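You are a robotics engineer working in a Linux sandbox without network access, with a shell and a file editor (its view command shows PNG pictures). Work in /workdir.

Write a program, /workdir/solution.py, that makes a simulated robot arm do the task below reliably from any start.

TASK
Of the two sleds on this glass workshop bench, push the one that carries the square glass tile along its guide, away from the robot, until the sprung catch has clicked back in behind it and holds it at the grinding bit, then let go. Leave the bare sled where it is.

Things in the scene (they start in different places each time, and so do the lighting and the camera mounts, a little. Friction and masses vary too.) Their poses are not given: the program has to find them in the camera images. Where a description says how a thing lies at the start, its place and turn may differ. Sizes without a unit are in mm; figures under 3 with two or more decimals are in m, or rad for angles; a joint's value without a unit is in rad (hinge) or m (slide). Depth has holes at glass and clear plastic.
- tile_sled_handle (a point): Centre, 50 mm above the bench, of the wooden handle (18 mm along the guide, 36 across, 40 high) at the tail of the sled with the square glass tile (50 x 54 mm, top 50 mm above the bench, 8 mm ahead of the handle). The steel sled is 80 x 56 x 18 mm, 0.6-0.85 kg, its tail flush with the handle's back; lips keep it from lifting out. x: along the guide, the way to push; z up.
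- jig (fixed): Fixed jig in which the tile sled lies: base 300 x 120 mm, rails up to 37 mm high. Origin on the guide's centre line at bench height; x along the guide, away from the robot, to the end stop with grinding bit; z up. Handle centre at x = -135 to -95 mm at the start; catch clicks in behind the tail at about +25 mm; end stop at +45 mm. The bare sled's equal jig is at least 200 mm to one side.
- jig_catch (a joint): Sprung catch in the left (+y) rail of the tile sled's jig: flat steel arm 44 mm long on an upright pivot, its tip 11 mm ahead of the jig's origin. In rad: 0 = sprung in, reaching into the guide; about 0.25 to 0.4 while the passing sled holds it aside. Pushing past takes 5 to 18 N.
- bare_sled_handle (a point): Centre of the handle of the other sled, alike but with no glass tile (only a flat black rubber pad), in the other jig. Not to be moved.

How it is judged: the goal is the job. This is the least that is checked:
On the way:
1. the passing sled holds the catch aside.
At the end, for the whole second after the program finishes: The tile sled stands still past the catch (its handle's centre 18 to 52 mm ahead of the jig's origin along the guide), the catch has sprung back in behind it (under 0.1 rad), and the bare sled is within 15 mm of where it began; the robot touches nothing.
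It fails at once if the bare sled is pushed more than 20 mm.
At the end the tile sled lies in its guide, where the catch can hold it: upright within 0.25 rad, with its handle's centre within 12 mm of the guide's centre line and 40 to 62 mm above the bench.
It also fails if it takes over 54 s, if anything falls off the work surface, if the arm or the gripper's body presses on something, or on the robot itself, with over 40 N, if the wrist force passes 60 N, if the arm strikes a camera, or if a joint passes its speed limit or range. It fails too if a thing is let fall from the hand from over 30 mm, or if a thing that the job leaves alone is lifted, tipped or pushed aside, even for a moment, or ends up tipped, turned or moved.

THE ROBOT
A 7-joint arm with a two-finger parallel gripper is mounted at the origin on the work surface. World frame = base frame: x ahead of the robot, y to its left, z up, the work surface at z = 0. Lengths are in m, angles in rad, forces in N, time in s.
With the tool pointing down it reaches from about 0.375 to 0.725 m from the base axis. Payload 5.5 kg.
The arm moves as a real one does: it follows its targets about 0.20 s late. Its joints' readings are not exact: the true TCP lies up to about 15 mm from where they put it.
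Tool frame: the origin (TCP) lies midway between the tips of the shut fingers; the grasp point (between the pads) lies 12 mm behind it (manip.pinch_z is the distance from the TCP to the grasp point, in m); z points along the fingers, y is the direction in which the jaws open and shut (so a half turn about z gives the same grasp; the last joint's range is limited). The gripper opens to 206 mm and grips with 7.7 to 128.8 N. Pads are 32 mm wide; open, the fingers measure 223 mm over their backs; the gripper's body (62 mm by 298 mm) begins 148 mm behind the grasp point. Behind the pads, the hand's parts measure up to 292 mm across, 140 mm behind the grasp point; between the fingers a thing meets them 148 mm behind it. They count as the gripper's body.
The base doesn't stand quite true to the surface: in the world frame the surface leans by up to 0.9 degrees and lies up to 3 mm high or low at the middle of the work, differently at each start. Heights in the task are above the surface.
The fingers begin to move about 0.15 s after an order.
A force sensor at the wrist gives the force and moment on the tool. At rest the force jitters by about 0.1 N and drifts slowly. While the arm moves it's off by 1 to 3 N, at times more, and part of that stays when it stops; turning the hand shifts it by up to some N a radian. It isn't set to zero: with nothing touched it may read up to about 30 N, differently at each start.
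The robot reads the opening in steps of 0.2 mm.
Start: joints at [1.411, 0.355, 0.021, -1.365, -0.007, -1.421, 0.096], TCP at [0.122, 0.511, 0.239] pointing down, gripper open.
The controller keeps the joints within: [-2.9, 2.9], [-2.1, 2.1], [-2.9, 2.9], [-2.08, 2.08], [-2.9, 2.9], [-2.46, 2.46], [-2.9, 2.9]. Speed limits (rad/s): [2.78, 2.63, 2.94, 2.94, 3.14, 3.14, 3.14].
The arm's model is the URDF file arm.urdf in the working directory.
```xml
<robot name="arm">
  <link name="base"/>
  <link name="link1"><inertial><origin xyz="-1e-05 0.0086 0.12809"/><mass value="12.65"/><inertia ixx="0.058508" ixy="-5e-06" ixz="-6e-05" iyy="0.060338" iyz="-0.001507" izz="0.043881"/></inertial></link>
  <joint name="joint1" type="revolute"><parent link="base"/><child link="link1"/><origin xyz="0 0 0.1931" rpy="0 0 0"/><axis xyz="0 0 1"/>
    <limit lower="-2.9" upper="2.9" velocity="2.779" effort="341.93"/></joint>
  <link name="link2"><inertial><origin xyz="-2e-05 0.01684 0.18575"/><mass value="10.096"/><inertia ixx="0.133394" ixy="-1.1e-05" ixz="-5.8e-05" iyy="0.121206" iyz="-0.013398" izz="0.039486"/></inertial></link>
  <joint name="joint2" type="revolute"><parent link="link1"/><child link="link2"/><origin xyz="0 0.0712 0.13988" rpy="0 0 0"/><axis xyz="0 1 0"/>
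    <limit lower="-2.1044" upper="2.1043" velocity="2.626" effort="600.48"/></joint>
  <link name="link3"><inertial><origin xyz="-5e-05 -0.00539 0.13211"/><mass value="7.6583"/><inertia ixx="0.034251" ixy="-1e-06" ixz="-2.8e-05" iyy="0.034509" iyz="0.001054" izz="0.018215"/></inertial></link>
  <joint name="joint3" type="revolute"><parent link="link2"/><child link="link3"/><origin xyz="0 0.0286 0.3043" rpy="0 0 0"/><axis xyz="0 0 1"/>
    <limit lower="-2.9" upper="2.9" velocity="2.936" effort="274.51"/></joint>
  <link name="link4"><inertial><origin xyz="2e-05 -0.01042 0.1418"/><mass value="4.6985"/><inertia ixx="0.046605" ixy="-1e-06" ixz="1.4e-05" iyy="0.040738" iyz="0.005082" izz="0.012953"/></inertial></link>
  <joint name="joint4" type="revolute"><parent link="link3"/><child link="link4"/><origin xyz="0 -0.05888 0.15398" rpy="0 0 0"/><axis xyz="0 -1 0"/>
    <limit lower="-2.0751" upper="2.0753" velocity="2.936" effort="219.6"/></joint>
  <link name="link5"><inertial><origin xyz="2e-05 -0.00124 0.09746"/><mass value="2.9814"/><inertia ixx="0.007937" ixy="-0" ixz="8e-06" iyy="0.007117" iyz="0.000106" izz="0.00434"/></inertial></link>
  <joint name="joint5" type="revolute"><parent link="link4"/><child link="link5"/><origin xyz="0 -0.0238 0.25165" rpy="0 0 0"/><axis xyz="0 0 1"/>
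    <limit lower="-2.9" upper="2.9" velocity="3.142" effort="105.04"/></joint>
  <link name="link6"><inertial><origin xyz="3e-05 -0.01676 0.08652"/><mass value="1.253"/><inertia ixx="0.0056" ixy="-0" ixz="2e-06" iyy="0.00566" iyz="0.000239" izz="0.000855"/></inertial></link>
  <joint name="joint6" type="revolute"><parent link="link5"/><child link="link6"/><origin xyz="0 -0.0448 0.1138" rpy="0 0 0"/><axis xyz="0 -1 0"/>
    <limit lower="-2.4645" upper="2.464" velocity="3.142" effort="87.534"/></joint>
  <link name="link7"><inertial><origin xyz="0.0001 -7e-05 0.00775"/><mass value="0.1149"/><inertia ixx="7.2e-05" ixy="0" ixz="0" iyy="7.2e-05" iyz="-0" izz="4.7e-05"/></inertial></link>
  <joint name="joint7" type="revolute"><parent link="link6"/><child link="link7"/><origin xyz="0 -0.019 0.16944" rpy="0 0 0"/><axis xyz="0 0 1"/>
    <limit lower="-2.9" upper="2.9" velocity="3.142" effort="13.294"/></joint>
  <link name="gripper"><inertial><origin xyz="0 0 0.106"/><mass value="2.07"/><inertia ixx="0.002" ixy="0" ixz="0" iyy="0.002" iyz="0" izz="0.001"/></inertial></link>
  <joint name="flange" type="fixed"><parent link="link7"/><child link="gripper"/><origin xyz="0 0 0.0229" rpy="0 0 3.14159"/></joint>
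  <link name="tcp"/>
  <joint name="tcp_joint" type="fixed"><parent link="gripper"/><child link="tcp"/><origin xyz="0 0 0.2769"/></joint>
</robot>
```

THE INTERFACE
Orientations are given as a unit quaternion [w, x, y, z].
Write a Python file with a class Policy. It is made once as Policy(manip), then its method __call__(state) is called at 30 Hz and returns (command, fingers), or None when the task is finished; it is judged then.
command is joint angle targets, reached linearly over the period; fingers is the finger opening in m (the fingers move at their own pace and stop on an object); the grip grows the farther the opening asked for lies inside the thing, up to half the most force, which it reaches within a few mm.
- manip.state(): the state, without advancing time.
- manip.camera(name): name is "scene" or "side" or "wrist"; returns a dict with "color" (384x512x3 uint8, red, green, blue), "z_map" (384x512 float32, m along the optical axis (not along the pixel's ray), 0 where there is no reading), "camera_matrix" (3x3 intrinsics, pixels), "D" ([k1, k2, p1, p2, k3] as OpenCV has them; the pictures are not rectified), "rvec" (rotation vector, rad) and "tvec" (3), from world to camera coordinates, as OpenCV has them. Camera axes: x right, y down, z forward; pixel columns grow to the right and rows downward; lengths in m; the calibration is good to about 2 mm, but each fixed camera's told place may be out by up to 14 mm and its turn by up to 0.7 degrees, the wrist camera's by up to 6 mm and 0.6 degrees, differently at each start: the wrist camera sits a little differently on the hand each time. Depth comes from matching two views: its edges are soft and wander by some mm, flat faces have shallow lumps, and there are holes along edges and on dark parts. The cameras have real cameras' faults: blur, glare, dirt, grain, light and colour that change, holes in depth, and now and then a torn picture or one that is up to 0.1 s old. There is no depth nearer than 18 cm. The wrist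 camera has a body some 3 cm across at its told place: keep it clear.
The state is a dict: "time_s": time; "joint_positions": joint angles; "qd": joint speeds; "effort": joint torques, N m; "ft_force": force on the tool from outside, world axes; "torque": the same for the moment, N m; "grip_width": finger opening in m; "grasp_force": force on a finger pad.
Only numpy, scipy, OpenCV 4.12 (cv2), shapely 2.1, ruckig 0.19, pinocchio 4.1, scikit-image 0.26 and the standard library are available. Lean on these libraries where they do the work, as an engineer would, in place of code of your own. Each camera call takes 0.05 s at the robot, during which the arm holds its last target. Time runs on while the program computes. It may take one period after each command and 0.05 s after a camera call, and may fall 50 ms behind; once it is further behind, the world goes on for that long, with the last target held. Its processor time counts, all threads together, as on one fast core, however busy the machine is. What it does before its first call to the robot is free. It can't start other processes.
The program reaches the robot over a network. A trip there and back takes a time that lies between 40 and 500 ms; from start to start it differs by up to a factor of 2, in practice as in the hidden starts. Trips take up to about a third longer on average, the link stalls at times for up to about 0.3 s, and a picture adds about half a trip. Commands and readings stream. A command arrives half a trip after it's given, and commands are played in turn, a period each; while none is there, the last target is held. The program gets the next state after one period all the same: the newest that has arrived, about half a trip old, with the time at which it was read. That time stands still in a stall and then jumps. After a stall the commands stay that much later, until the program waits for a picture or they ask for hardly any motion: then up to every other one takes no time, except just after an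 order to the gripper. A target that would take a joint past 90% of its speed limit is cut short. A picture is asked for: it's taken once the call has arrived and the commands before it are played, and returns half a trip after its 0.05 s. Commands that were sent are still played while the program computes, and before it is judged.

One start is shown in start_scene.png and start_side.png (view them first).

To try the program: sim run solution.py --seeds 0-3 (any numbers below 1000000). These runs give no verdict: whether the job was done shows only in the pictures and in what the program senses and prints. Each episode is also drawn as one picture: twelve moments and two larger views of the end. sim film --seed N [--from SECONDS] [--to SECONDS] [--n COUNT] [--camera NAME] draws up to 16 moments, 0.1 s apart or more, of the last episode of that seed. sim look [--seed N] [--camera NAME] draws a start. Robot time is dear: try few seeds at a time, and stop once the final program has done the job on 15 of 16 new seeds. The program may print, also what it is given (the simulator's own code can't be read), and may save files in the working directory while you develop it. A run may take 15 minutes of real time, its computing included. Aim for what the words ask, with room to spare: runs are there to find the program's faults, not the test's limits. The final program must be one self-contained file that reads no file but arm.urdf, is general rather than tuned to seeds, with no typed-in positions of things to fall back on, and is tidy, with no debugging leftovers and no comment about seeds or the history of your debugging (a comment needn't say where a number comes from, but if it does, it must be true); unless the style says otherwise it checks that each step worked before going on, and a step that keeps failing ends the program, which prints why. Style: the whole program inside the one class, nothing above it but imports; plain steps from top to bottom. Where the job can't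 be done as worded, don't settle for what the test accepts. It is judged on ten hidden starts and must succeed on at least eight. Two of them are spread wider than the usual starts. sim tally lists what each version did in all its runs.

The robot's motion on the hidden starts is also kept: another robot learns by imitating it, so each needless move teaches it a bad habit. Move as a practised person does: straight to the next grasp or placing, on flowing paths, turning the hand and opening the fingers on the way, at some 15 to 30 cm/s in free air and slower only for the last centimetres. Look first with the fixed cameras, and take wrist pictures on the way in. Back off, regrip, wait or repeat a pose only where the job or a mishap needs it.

View /workdir/start_scene.png

View /workdir/start_side.png

```bash
cd /workdir; ls -la; sim --help; cat arm.urdf | head -50; nproc; which python python3; python3 -c "import cv2,pinocchio,ruckig,matplotlib;print('ok')"
```

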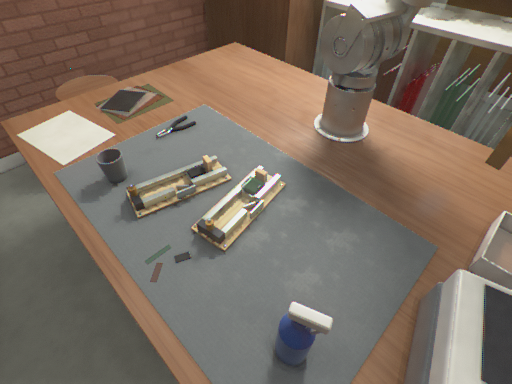

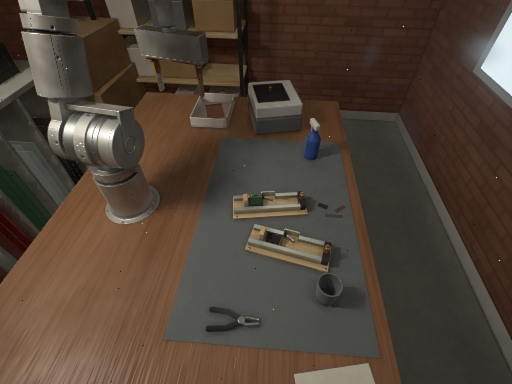

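```text
total 520
drwxr-xr-x  3 agent agent   4096 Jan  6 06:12 .
drwxr-xr-x 23 root  root    4096 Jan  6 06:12 ..
-rw-r--r--  1 agent agent   3490 Jan  1  1970 arm.urdf
drwxr-xr-x  2 agent agent   4096 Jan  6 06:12 pics
-rw-r--r--  1 agent agent 281449 Jan  1  1970 start_scene.png
-rw-r--r--  1 agent agent 229850 Jan  1  1970 start_side.png
usage: sim [-h] {run,look,film,tally} ...

positional arguments:
  {run,look,film,tally}

options:
  -h, --help            show this help message and exit
<robot name="arm">
  <link name="base"/>
  <link name="link1"><inertial><origin xyz="-1e-05 0.0086 0.12809"/><mass value="12.65"/><inertia ixx="0.058508" ixy="-5e-06" ixz="-6e-05" iyy="0.060338" iyz="-0.001507" izz="0.043881"/></inertial></link>
  <joint name="joint1" type="revolute"><parent link="base"/><child link="link1"/><origin xyz="0 0 0.1931" rpy="0 0 0"/><axis xyz="0 0 1"/>
    <limit lower="-2.9" upper="2.9" velocity="2.779" effort="341.93"/></joint>
  <link name="link2"><inertial><origin xyz="-2e-05 0.01684 0.18575"/><mass value="10.096"/><inertia ixx="0.133394" ixy="-1.1e-05" ixz="-5.8e-05" iyy="0.121206" iyz="-0.013398" izz="0.039486"/></inertial></link>
  <joint name="joint2" type="revolute"><parent link="link1"/><child link="link2"/><origin xyz="0 0.0712 0.13988" rpy="0 0 0"/><axis xyz="0 1 0"/>
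    <limit lower="-2.1044" upper="2.1043" velocity="2.626" effort="600.48"/></joint>
  <link name="link3"><inertial><origin xyz="-5e-05 -0.00539 0.13211"/><mass value="7.6583"/><inertia ixx="0.034251" ixy="-1e-06" ixz="-2.8e-05" iyy="0.034509" iyz="0.001054" izz="0.018215"/></inertial></link>
  <joint name="joint3" type="revolute"><parent link="link2"/><child link="link3"/><origin xyz="0 0.0286 0.3043" rpy="0 0 0"/><axis xyz="0 0 1"/>
    <limit lower="-2.9" upper="2.9" velocity="2.936" effort="274.51"/></joint>
  <link name="link4"><inertial><origin xyz="2e-05 -0.01042 0.1418"/><mass value="4.6985"/><inertia ixx="0.046605" ixy="-1e-06" ixz="1.4e-05" iyy="0.040738" iyz="0.005082" izz="0.012953"/></inertial></link>
  <joint name="joint4" type="revolute"><parent link="link3"/><child link="link4"/><origin xyz="0 -0.05888 0.15398" rpy="0 0 0"/><axis xyz="0 -1 0"/>
    <limit lower="-2.0751" upper="2.0753" velocity="2.936" effort="219.6"/></joint>
  <link name="link5"><inertial><origin xyz="2e-05 -0.00124 0.09746"/><mass value="2.9814"/><inertia ixx="0.007937" ixy="-0" ixz="8e-06" iyy="0.007117" iyz="0.000106" izz="0.00434"/></inertial></link>
  <joint name="joint5" type="revolute"><parent link="link4"/><child link="link5"/><origin xyz="0 -0.0238 0.25165" rpy="0 0 0"/><axis xyz="0 0 1"/>
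    <limit lower="-2.9" upper="2.9" velocity="3.142" effort="105.04"/></joint>
  <link name="link6"><inertial><origin xyz="3e-05 -0.01676 0.08652"/><mass value="1.253"/><inertia ixx="0.0056" ixy="-0" ixz="2e-06" iyy="0.00566" iyz="0.000239" izz="0.000855"/></inertial></link>
  <joint name="joint6" type="revolute"><parent link="link5"/><child link="link6"/><origin xyz="0 -0.0448 0.1138" rpy="0 0 0"/><axis xyz="0 -1 0"/>
    <limit lower="-2.4645" upper="2.464" velocity="3.142" effort="87.534"/></joint>
  <link name="link7"><inertial><origin xyz="0.0001 -7e-05 0.00775"/><mass value="0.1149"/><inertia ixx="7.2e-05" ixy="0" ixz="0" iyy="7.2e-05" iyz="-0" izz="4.7e-05"/></inertial></link>
  <joint name="joint7" type="revolute"><parent link="link6"/><child link="link7"/><origin xyz="0 -0.019 0.16944" rpy="0 0 0"/><axis xyz="0 0 1"/>
    <limit lower="-2.9" upper="2.9" velocity="3.142" effort="13.294"/></joint>
  <link name="gripper"><inertial><origin xyz="0 0 0.106"/><mass value="2.07"/><inertia ixx="0.002" ixy="0" ixz="0" iyy="0.002" iyz="0" izz="0.001"/></inertial></link>
  <joint name="flange" type="fixed"><parent link="link7"/><child link="gripper"/><origin xyz="0 0 0.0229" rpy="0 0 3.14159"/></joint>
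  <link name="tcp"/>
  <joint name="tcp_joint" type="fixed"><parent link="gripper"/><child link="tcp"/><origin xyz="0 0 0.2769"/></joint>
</robot>4
/bin/python
/bin/python3
Traceback (most recent call last):
  File "<string>", line 1, in <module>
    import cv2,pinocchio,ruckig,matplotlib;print('ok')
    ^^^^^^^^^^^^^^^^^^^^^^^^^^^^^^^^^^^^^^
ModuleNotFoundError: No module named 'matplotlib'
```

```bash
cd /workdir; for c in run look film tally; do sim $c --help; done; ls pics; python3 -c "import cv2,pinocchio,ruckig,skimage,scipy;print('ok')"; sim tally
```

```bash
cd /workdir; python3 -c "
import cv2
a=cv2.imread('start_scene.png')[130:270,110:300];b=cv2.imread('start_side.png')[160:300,190:380]
import numpy as np
cv2.imwrite('/tmp/z.png',cv2.resize(np.vstack([a,b]),None,fx=5,fy=5,interpolation=cv2.INTER_CUBIC))"; sim look --seed 1
```

View /tmp/z.png

```text
usage: sim run [-h] [--seeds SEEDS] [--film] program

positional arguments:
  program

options:
  -h, --help     show this help message and exit
  --seeds SEEDS
  --film
usage: sim look [-h] [--seed SEED] [--camera CAMERA]

options:
  -h, --help       show this help message and exit
  --seed SEED
  --camera CAMERA
usage: sim film [-h] [--seed SEED] [--from START] [--to STOP] [--n N]
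                [--camera CAMERA]

options:
  -h, --help       show this help message and exit
  --seed SEED
  --from START
  --to STOP
  --n N
  --camera CAMERA
usage: sim tally [-h] [program]

positional arguments:
  program

options:
  -h, --help  show this help message and exit
ok
no runs yet
```

```text
picture: /workdir/pics/look_1.png
```

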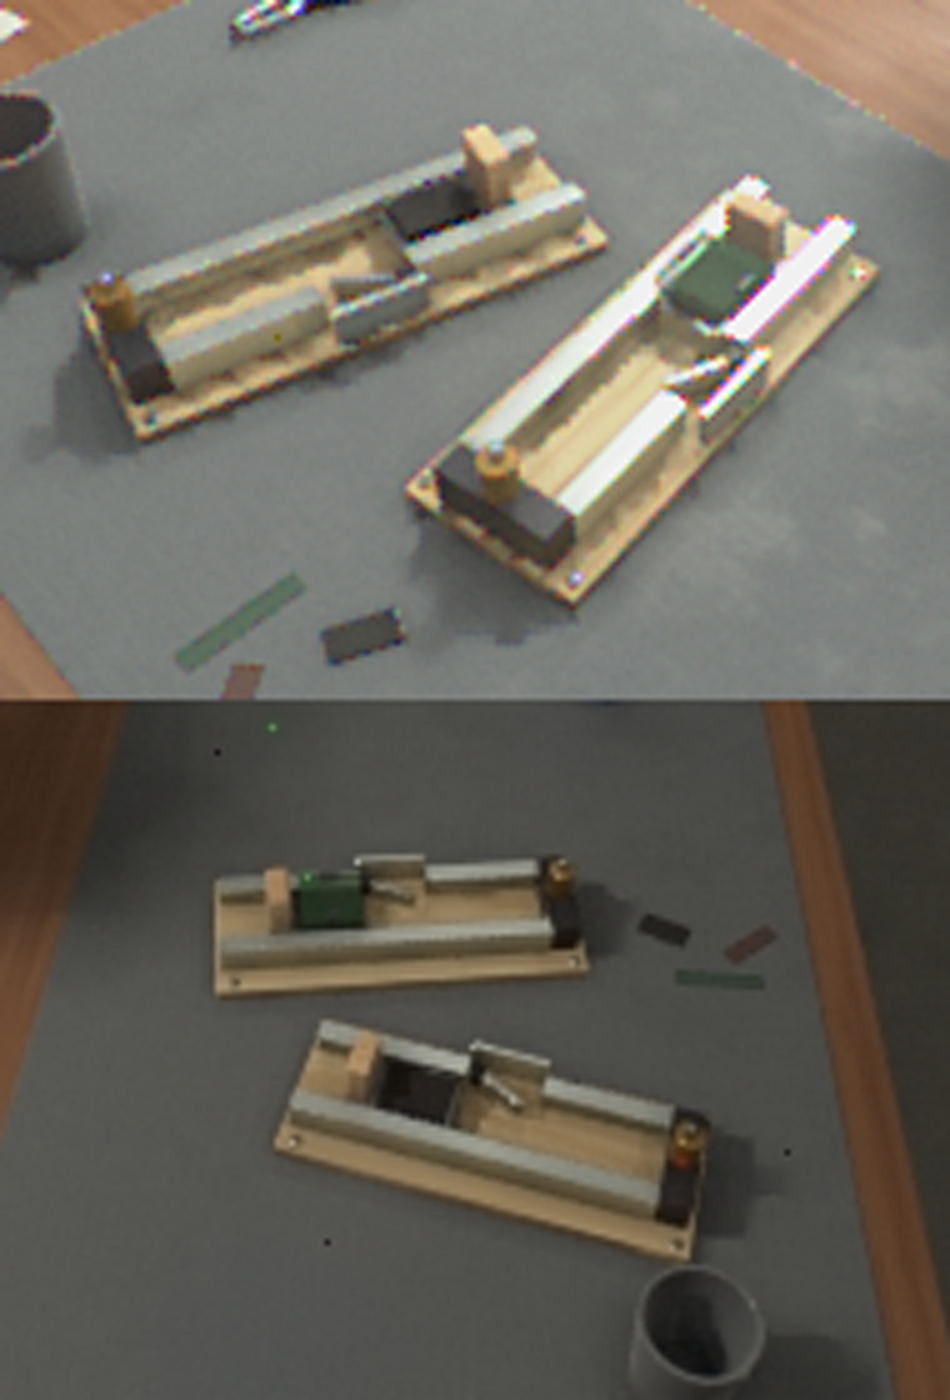

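View /workdir/pics/look_1.png

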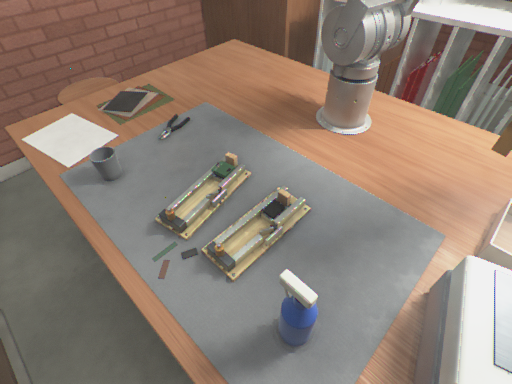

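```bash
mkdir -p /workdir/dev/data; cd /workdir; cat > dev/grab.py <<'E'
import numpy as np, pickle, time, os
class Policy:
    def __init__(s, manip):
        s.m=manip; s.n=0
    def __call__(s, st):
        d={'state':st}
        print(st, s.m.pinch_z)
        for k in ['scene','side','wrist']:
            d[k]=s.m.camera(k); print(k, s.m.state()['time_s'])
        i=len([f for f in os.listdir('dev/data') if f.startswith('g_')])
        name='dev/data/g_%08d.pkl'%(int(abs(d['scene']['tvec'][0])*1e9)%10**8)
        pickle.dump(d,open(name,'wb')); print(name)
        return None
E
time sim run dev/grab.py --seeds 0-5; ls dev/data pics
```

```text
seed 0: ran (2.53 s)
  peaks (forces smoothed over 0.04 s; joint_speed as a share of its limit): {'wrist_N': 0.04, 'joint_speed': 0.0}
  printed:
    {'time_s': 0.0, 'joint_positions': array([ 1.41148616,  0.35517193,  0.02128563, -1.36592212, -0.00733366,
           -1.42153135,  0.09552513]), 'qd': array([-1.86581481e-03, -9.10502374e-04, -1.66743151e-03,  9.48084112e-05,
            9.46662198e-04,  2.88356684e-03,  3.84067934e-04]), 'effort': array([-1.00556066e-02, -6.49882683e+01, -3.72427350e+00,  2.86598239e+01,
           -2.11282447e+00, -9.17516448e-02,  3.87233738e-02]), 'ft_force': array([ 2.89446231,  5.4254135 , -9.07878058]), 'torque': array([ 0.14038483, -0.18007534, -0.06612481]), 'grasp_force': 0.0, 'grip_width': 0.205656} 0.0115
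    scene 0.2667
    side 0.7083
    wrist 1.1
    dev/data/g_00972448.pkl
seed 1: ran (2.78 s)
  peaks (forces smoothed over 0.04 s; joint_speed as a share of its limit): {'wrist_N': 0.17, 'joint_speed': 0.0}
  printed:
    {'time_s': 0.0, 'joint_positions': array([ 1.41151182,  0.35518276,  0.02126641, -1.36593515, -0.00732665,
           -1.42149111,  0.09549321]), 'qd': array([-1.60971939e-03, -6.17572246e-05,  2.01728127e-03,  1.84556355e-03,
            1.01897675e-03,  1.19020931e-03,  8.03797800e-04]), 'effort': array([-1.06156879e+00, -6.40391036e+01, -3.93073075e+00,  3.78520135e+01,
           -2.15439880e+00, -4.29439748e-03,  3.81444452e-02]), 'ft_force': array([ 0.76987895, -5.27041392, -2.34373613]), 'torque': array([-0.05557442,  0.00128831, -0.05029795]), 'grasp_force': 0.0, 'grip_width': 0.205656} 0.0115
    scene 0.325
    side 0.8417
    wrist 1.35
    dev/data/g_48395727.pkl
seed 2: ran (2.32 s)
  peaks (forces smoothed over 0.04 s; joint_speed as a share of its limit): {'wrist_N': 0.04, 'joint_speed': 0.0}
  printed:
    {'time_s': 0.0, 'joint_positions': array([ 1.41152212,  0.35518761,  0.02127229, -1.36592296, -0.00734717,
           -1.42147508,  0.09550396]), 'qd': array([ 0.00120579,  0.00066345,  0.00127749, -0.00181166,  0.00077349,
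            0.00082783,  0.0001974 ]), 'effort': array([ 1.97911975e-01, -7.47444407e+01, -3.71009775e+00,  2.86306974e+01,
           -2.08224843e+00, -1.05765639e-01, -6.84565945e-03]), 'ft_force': array([-0.21764294, -1.92761055, -7.81730014]), 'torque': array([ 0.05498387,  0.12009428, -0.03348097]), 'grasp_force': 0.0, 'grip_width': 0.205656} 0.0115
    scene 0.275
    side 0.5917
    wrist 0.9083
    dev/data/g_19068647.pkl
seed 3: ran (2.8 s)
  peaks (forces smoothed over 0.04 s; joint_speed as a share of its limit): {'wrist_N': 0.05, 'joint_speed': 0.0}
  printed:
    {'time_s': 0.0, 'joint_positions': array([ 1.41149791,  0.35518374,  0.02124899, -1.36592575, -0.00731069,
           -1.42149772,  0.09550937]), 'qd': array([ 1.87723110e-04,  1.12172373e-03, -4.17554762e-04, -9.40326078e-04,
           -2.29595289e-05, -1.04922877e-03, -8.08296023e-06]), 'effort': array([ 1.00659107e+00, -6.48180999e+01, -3.24199568e+00,  2.86384393e+01,
           -1.99499904e+00, -4.98990125e-02,  4.66430732e-02]), 'ft_force': array([2.59068368, 0.05963377, 0.37876156]), 'torque': array([-0.00047463, -0.04020862, -0.02756628]), 'grasp_force': 0.0, 'grip_width': 0.205656} 0.0115
    scene 0.3333
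    side 0.825
    wrist 1.3583
    dev/data/g_47544459.pkl
seed 4: ran (2.38 s)
  peaks (forces smoothed over 0.04 s; joint_speed as a share of its limit): {'wrist_N': 0.08, 'joint_speed': 0.0}
  printed:
    {'time_s': 0.0, 'joint_positions': array([ 1.41151354,  0.355183  ,  0.0212702 , -1.36590971, -0.00732386,
           -1.42150113,  0.09547387]), 'qd': array([-0.00078641, -0.00063187, -0.00056342,  0.00034804,  0.00051259,
           -0.00021311,  0.00022441]), 'effort': array([-6.52640118e-01, -6.40098585e+01, -3.85514719e+00,  3.78273248e+01,
           -2.17468287e+00,  4.74064135e-02, -1.69141340e-02]), 'ft_force': array([-6.52707095, -0.60963494, -1.93771202]), 'torque': array([ 0.01843901,  0.19515393, -0.0561812 ]), 'grasp_force': 0.0, 'grip_width': 0.205656} 0.0115
    scene 0.275
    side 0.5917
    wrist 0.9833
    dev/data/g_95933928.pkl
seed 5: ran (2.82 s)
  peaks (forces smoothed over 0.04 s; joint_speed as a share of its limit): {'wrist_N': 0.04, 'joint_speed': 0.0}
  printed:
    {'time_s': 0.0, 'joint_positions': array([ 1.41150966,  0.35517161,  0.02126554, -1.36594891, -0.00732252,
           -1.42151761,  0.09546908]), 'qd': array([-0.00092863, -0.00174489,  0.00059928,  0.00017427,  0.00089178,
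           -0.00290264, -0.00103785]), 'effort': array([ 5.39359472e-02, -6.53970064e+01, -3.78626188e+00,  2.85484422e+01,
           -2.13167027e+00, -1.34279442e-01,  5.58573782e-02]), 'ft_force': array([ 1.18421183, -6.36052245, -1.26439543]), 'torque': array([-0.36995245, -0.1168649 ,  0.26662123]), 'grasp_force': 0.0, 'grip_width': 0.205656} 0.0115
    scene 0.4833
    side 0.9333
    wrist 1.375
    dev/data/g_49293890.pkl
6 run
dev/data:
g_00972448.pkl
g_19068647.pkl
g_47544459.pkl
g_48395727.pkl
g_49293890.pkl
g_95933928.pkl

pics:
look_1.png

real	0m22.327s
user	0m0.053s
sys	0m0.013s
```

```bash
cd /workdir/dev; i=0; for n in 00972448 48395727 19068647 47544459 95933928 49293890; do mv data/g_$n.pkl data/s$i.pkl; i=$((i+1)); done
cat > v.py <<'E'
import pickle,cv2,numpy as np,pinocchio as pin
np.set_printoptions(precision=4,suppress=True)
m=pin.buildModelFromUrdf('../arm.urdf');D=m.createData()
rows=[]
for i in range(6):
    d=pickle.load(open(f'data/s{i}.pkl','rb'))
    pin.framesForwardKinematics(m,D,d['state']['joint_positions']);T=D.oMf[m.getFrameId('tcp')]
    for k in ['scene','side','wrist']:
        c=d[k];R=cv2.Rodrigues(np.array(c['rvec']))[0];p=-R.T@c['tvec']
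        if i<2: print(k,list(c.keys()),c['camera_matrix'].ravel(),c['D'],p)
        if k=='wrist': print(T.rotation.T@(p-T.translation),(T.rotation.T@R.T).ravel())
    rows.append(np.hstack([d[k]['color'][...,::-1] for k in ['scene','side','wrist']]))
    if i==0:
        print(T)
        z=np.hstack([cv2.applyColorMap(np.uint8(np.clip(d[k]['z_map']/2*255,0,255)),cv2.COLORMAP_TURBO) for k in ['scene','side','wrist']]);rows.append(z)
cv2.imwrite('/tmp/a.png',np.vstack(rows[:4]));cv2.imwrite('/tmp/b.png',np.vstack(rows[4:]))
E
python3 v.py
```

View /tmp/a.png

View /tmp/b.png

```text
scene ['color', 'z_map', 'camera_matrix', 'D', 'rvec', 'tvec'] [293.384   0.    256.524   0.    293.432 185.292   0.      0.      1.   ] [-0.0328  0.0366 -0.0002  0.     -0.0126] [0.9631 0.4196 0.6608]
side ['color', 'z_map', 'camera_matrix', 'D', 'rvec', 'tvec'] [281.7333   0.     262.7373   0.     281.7333 185.8093   0.       0.
   1.    ] [0. 0. 0. 0. 0.] [ 0.5862 -0.7371  0.9098]
wrist ['color', 'z_map', 'camera_matrix', 'D', 'rvec', 'tvec'] [349.088   0.    258.46    0.    348.608 193.14    0.      0.      1.   ] [-0.0551  0.0614 -0.0003  0.0012 -0.0211] [0.1496 0.5795 0.4954]
[ 0.0735  0.0113 -0.2573] [-0.0001 -0.9804 -0.1971  1.      0.0001 -0.001   0.001  -0.1971  0.9804]
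  R =
    0.231654     0.972798 -0.000280695
    0.972798    -0.231654 -0.000924882
-0.000964748 -5.88074e-05           -1
  p =  0.12147 0.510358 0.238104

scene ['color', 'z_map', 'camera_matrix', 'D', 'rvec', 'tvec'] [293.384   0.    256.524   0.    293.432 185.292   0.      0.      1.   ] [-0.0328  0.0366 -0.0002  0.     -0.0126] [0.9586 0.4487 0.6421]
side ['color', 'z_map', 'camera_matrix', 'D', 'rvec', 'tvec'] [281.7333   0.     262.7373   0.     281.7333 185.8093   0.       0.
   1.    ] [0. 0. 0. 0. 0.] [ 0.614  -0.7321  0.9099]
wrist ['color', 'z_map', 'camera_matrix', 'D', 'rvec', 'tvec'] [349.088   0.    258.46    0.    348.608 193.14    0.      0.      1.   ] [-0.0551  0.0614 -0.0003  0.0012 -0.0211] [0.1496 0.5797 0.4957]
[ 0.0738  0.0113 -0.2577] [-0.0001 -0.9805 -0.1964  1.      0.0001 -0.0011  0.0011 -0.1964  0.9805]
[ 0.0735  0.0114 -0.2573] [-0.0001 -0.9804 -0.1972  1.      0.0001 -0.001   0.001  -0.1972  0.9804]
[ 0.0735  0.0113 -0.2573] [-0.0001 -0.9804 -0.1972  1.      0.0001 -0.001   0.001  -0.1972  0.9804]
[ 0.0738  0.0113 -0.2577] [-0.0001 -0.9805 -0.1964  1.      0.0001 -0.0011  0.0011 -0.1964  0.9805]
[ 0.0735  0.0113 -0.2573] [-0.0001 -0.9804 -0.1971  1.      0.0001 -0.001   0.001  -0.1971  0.9804]
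```

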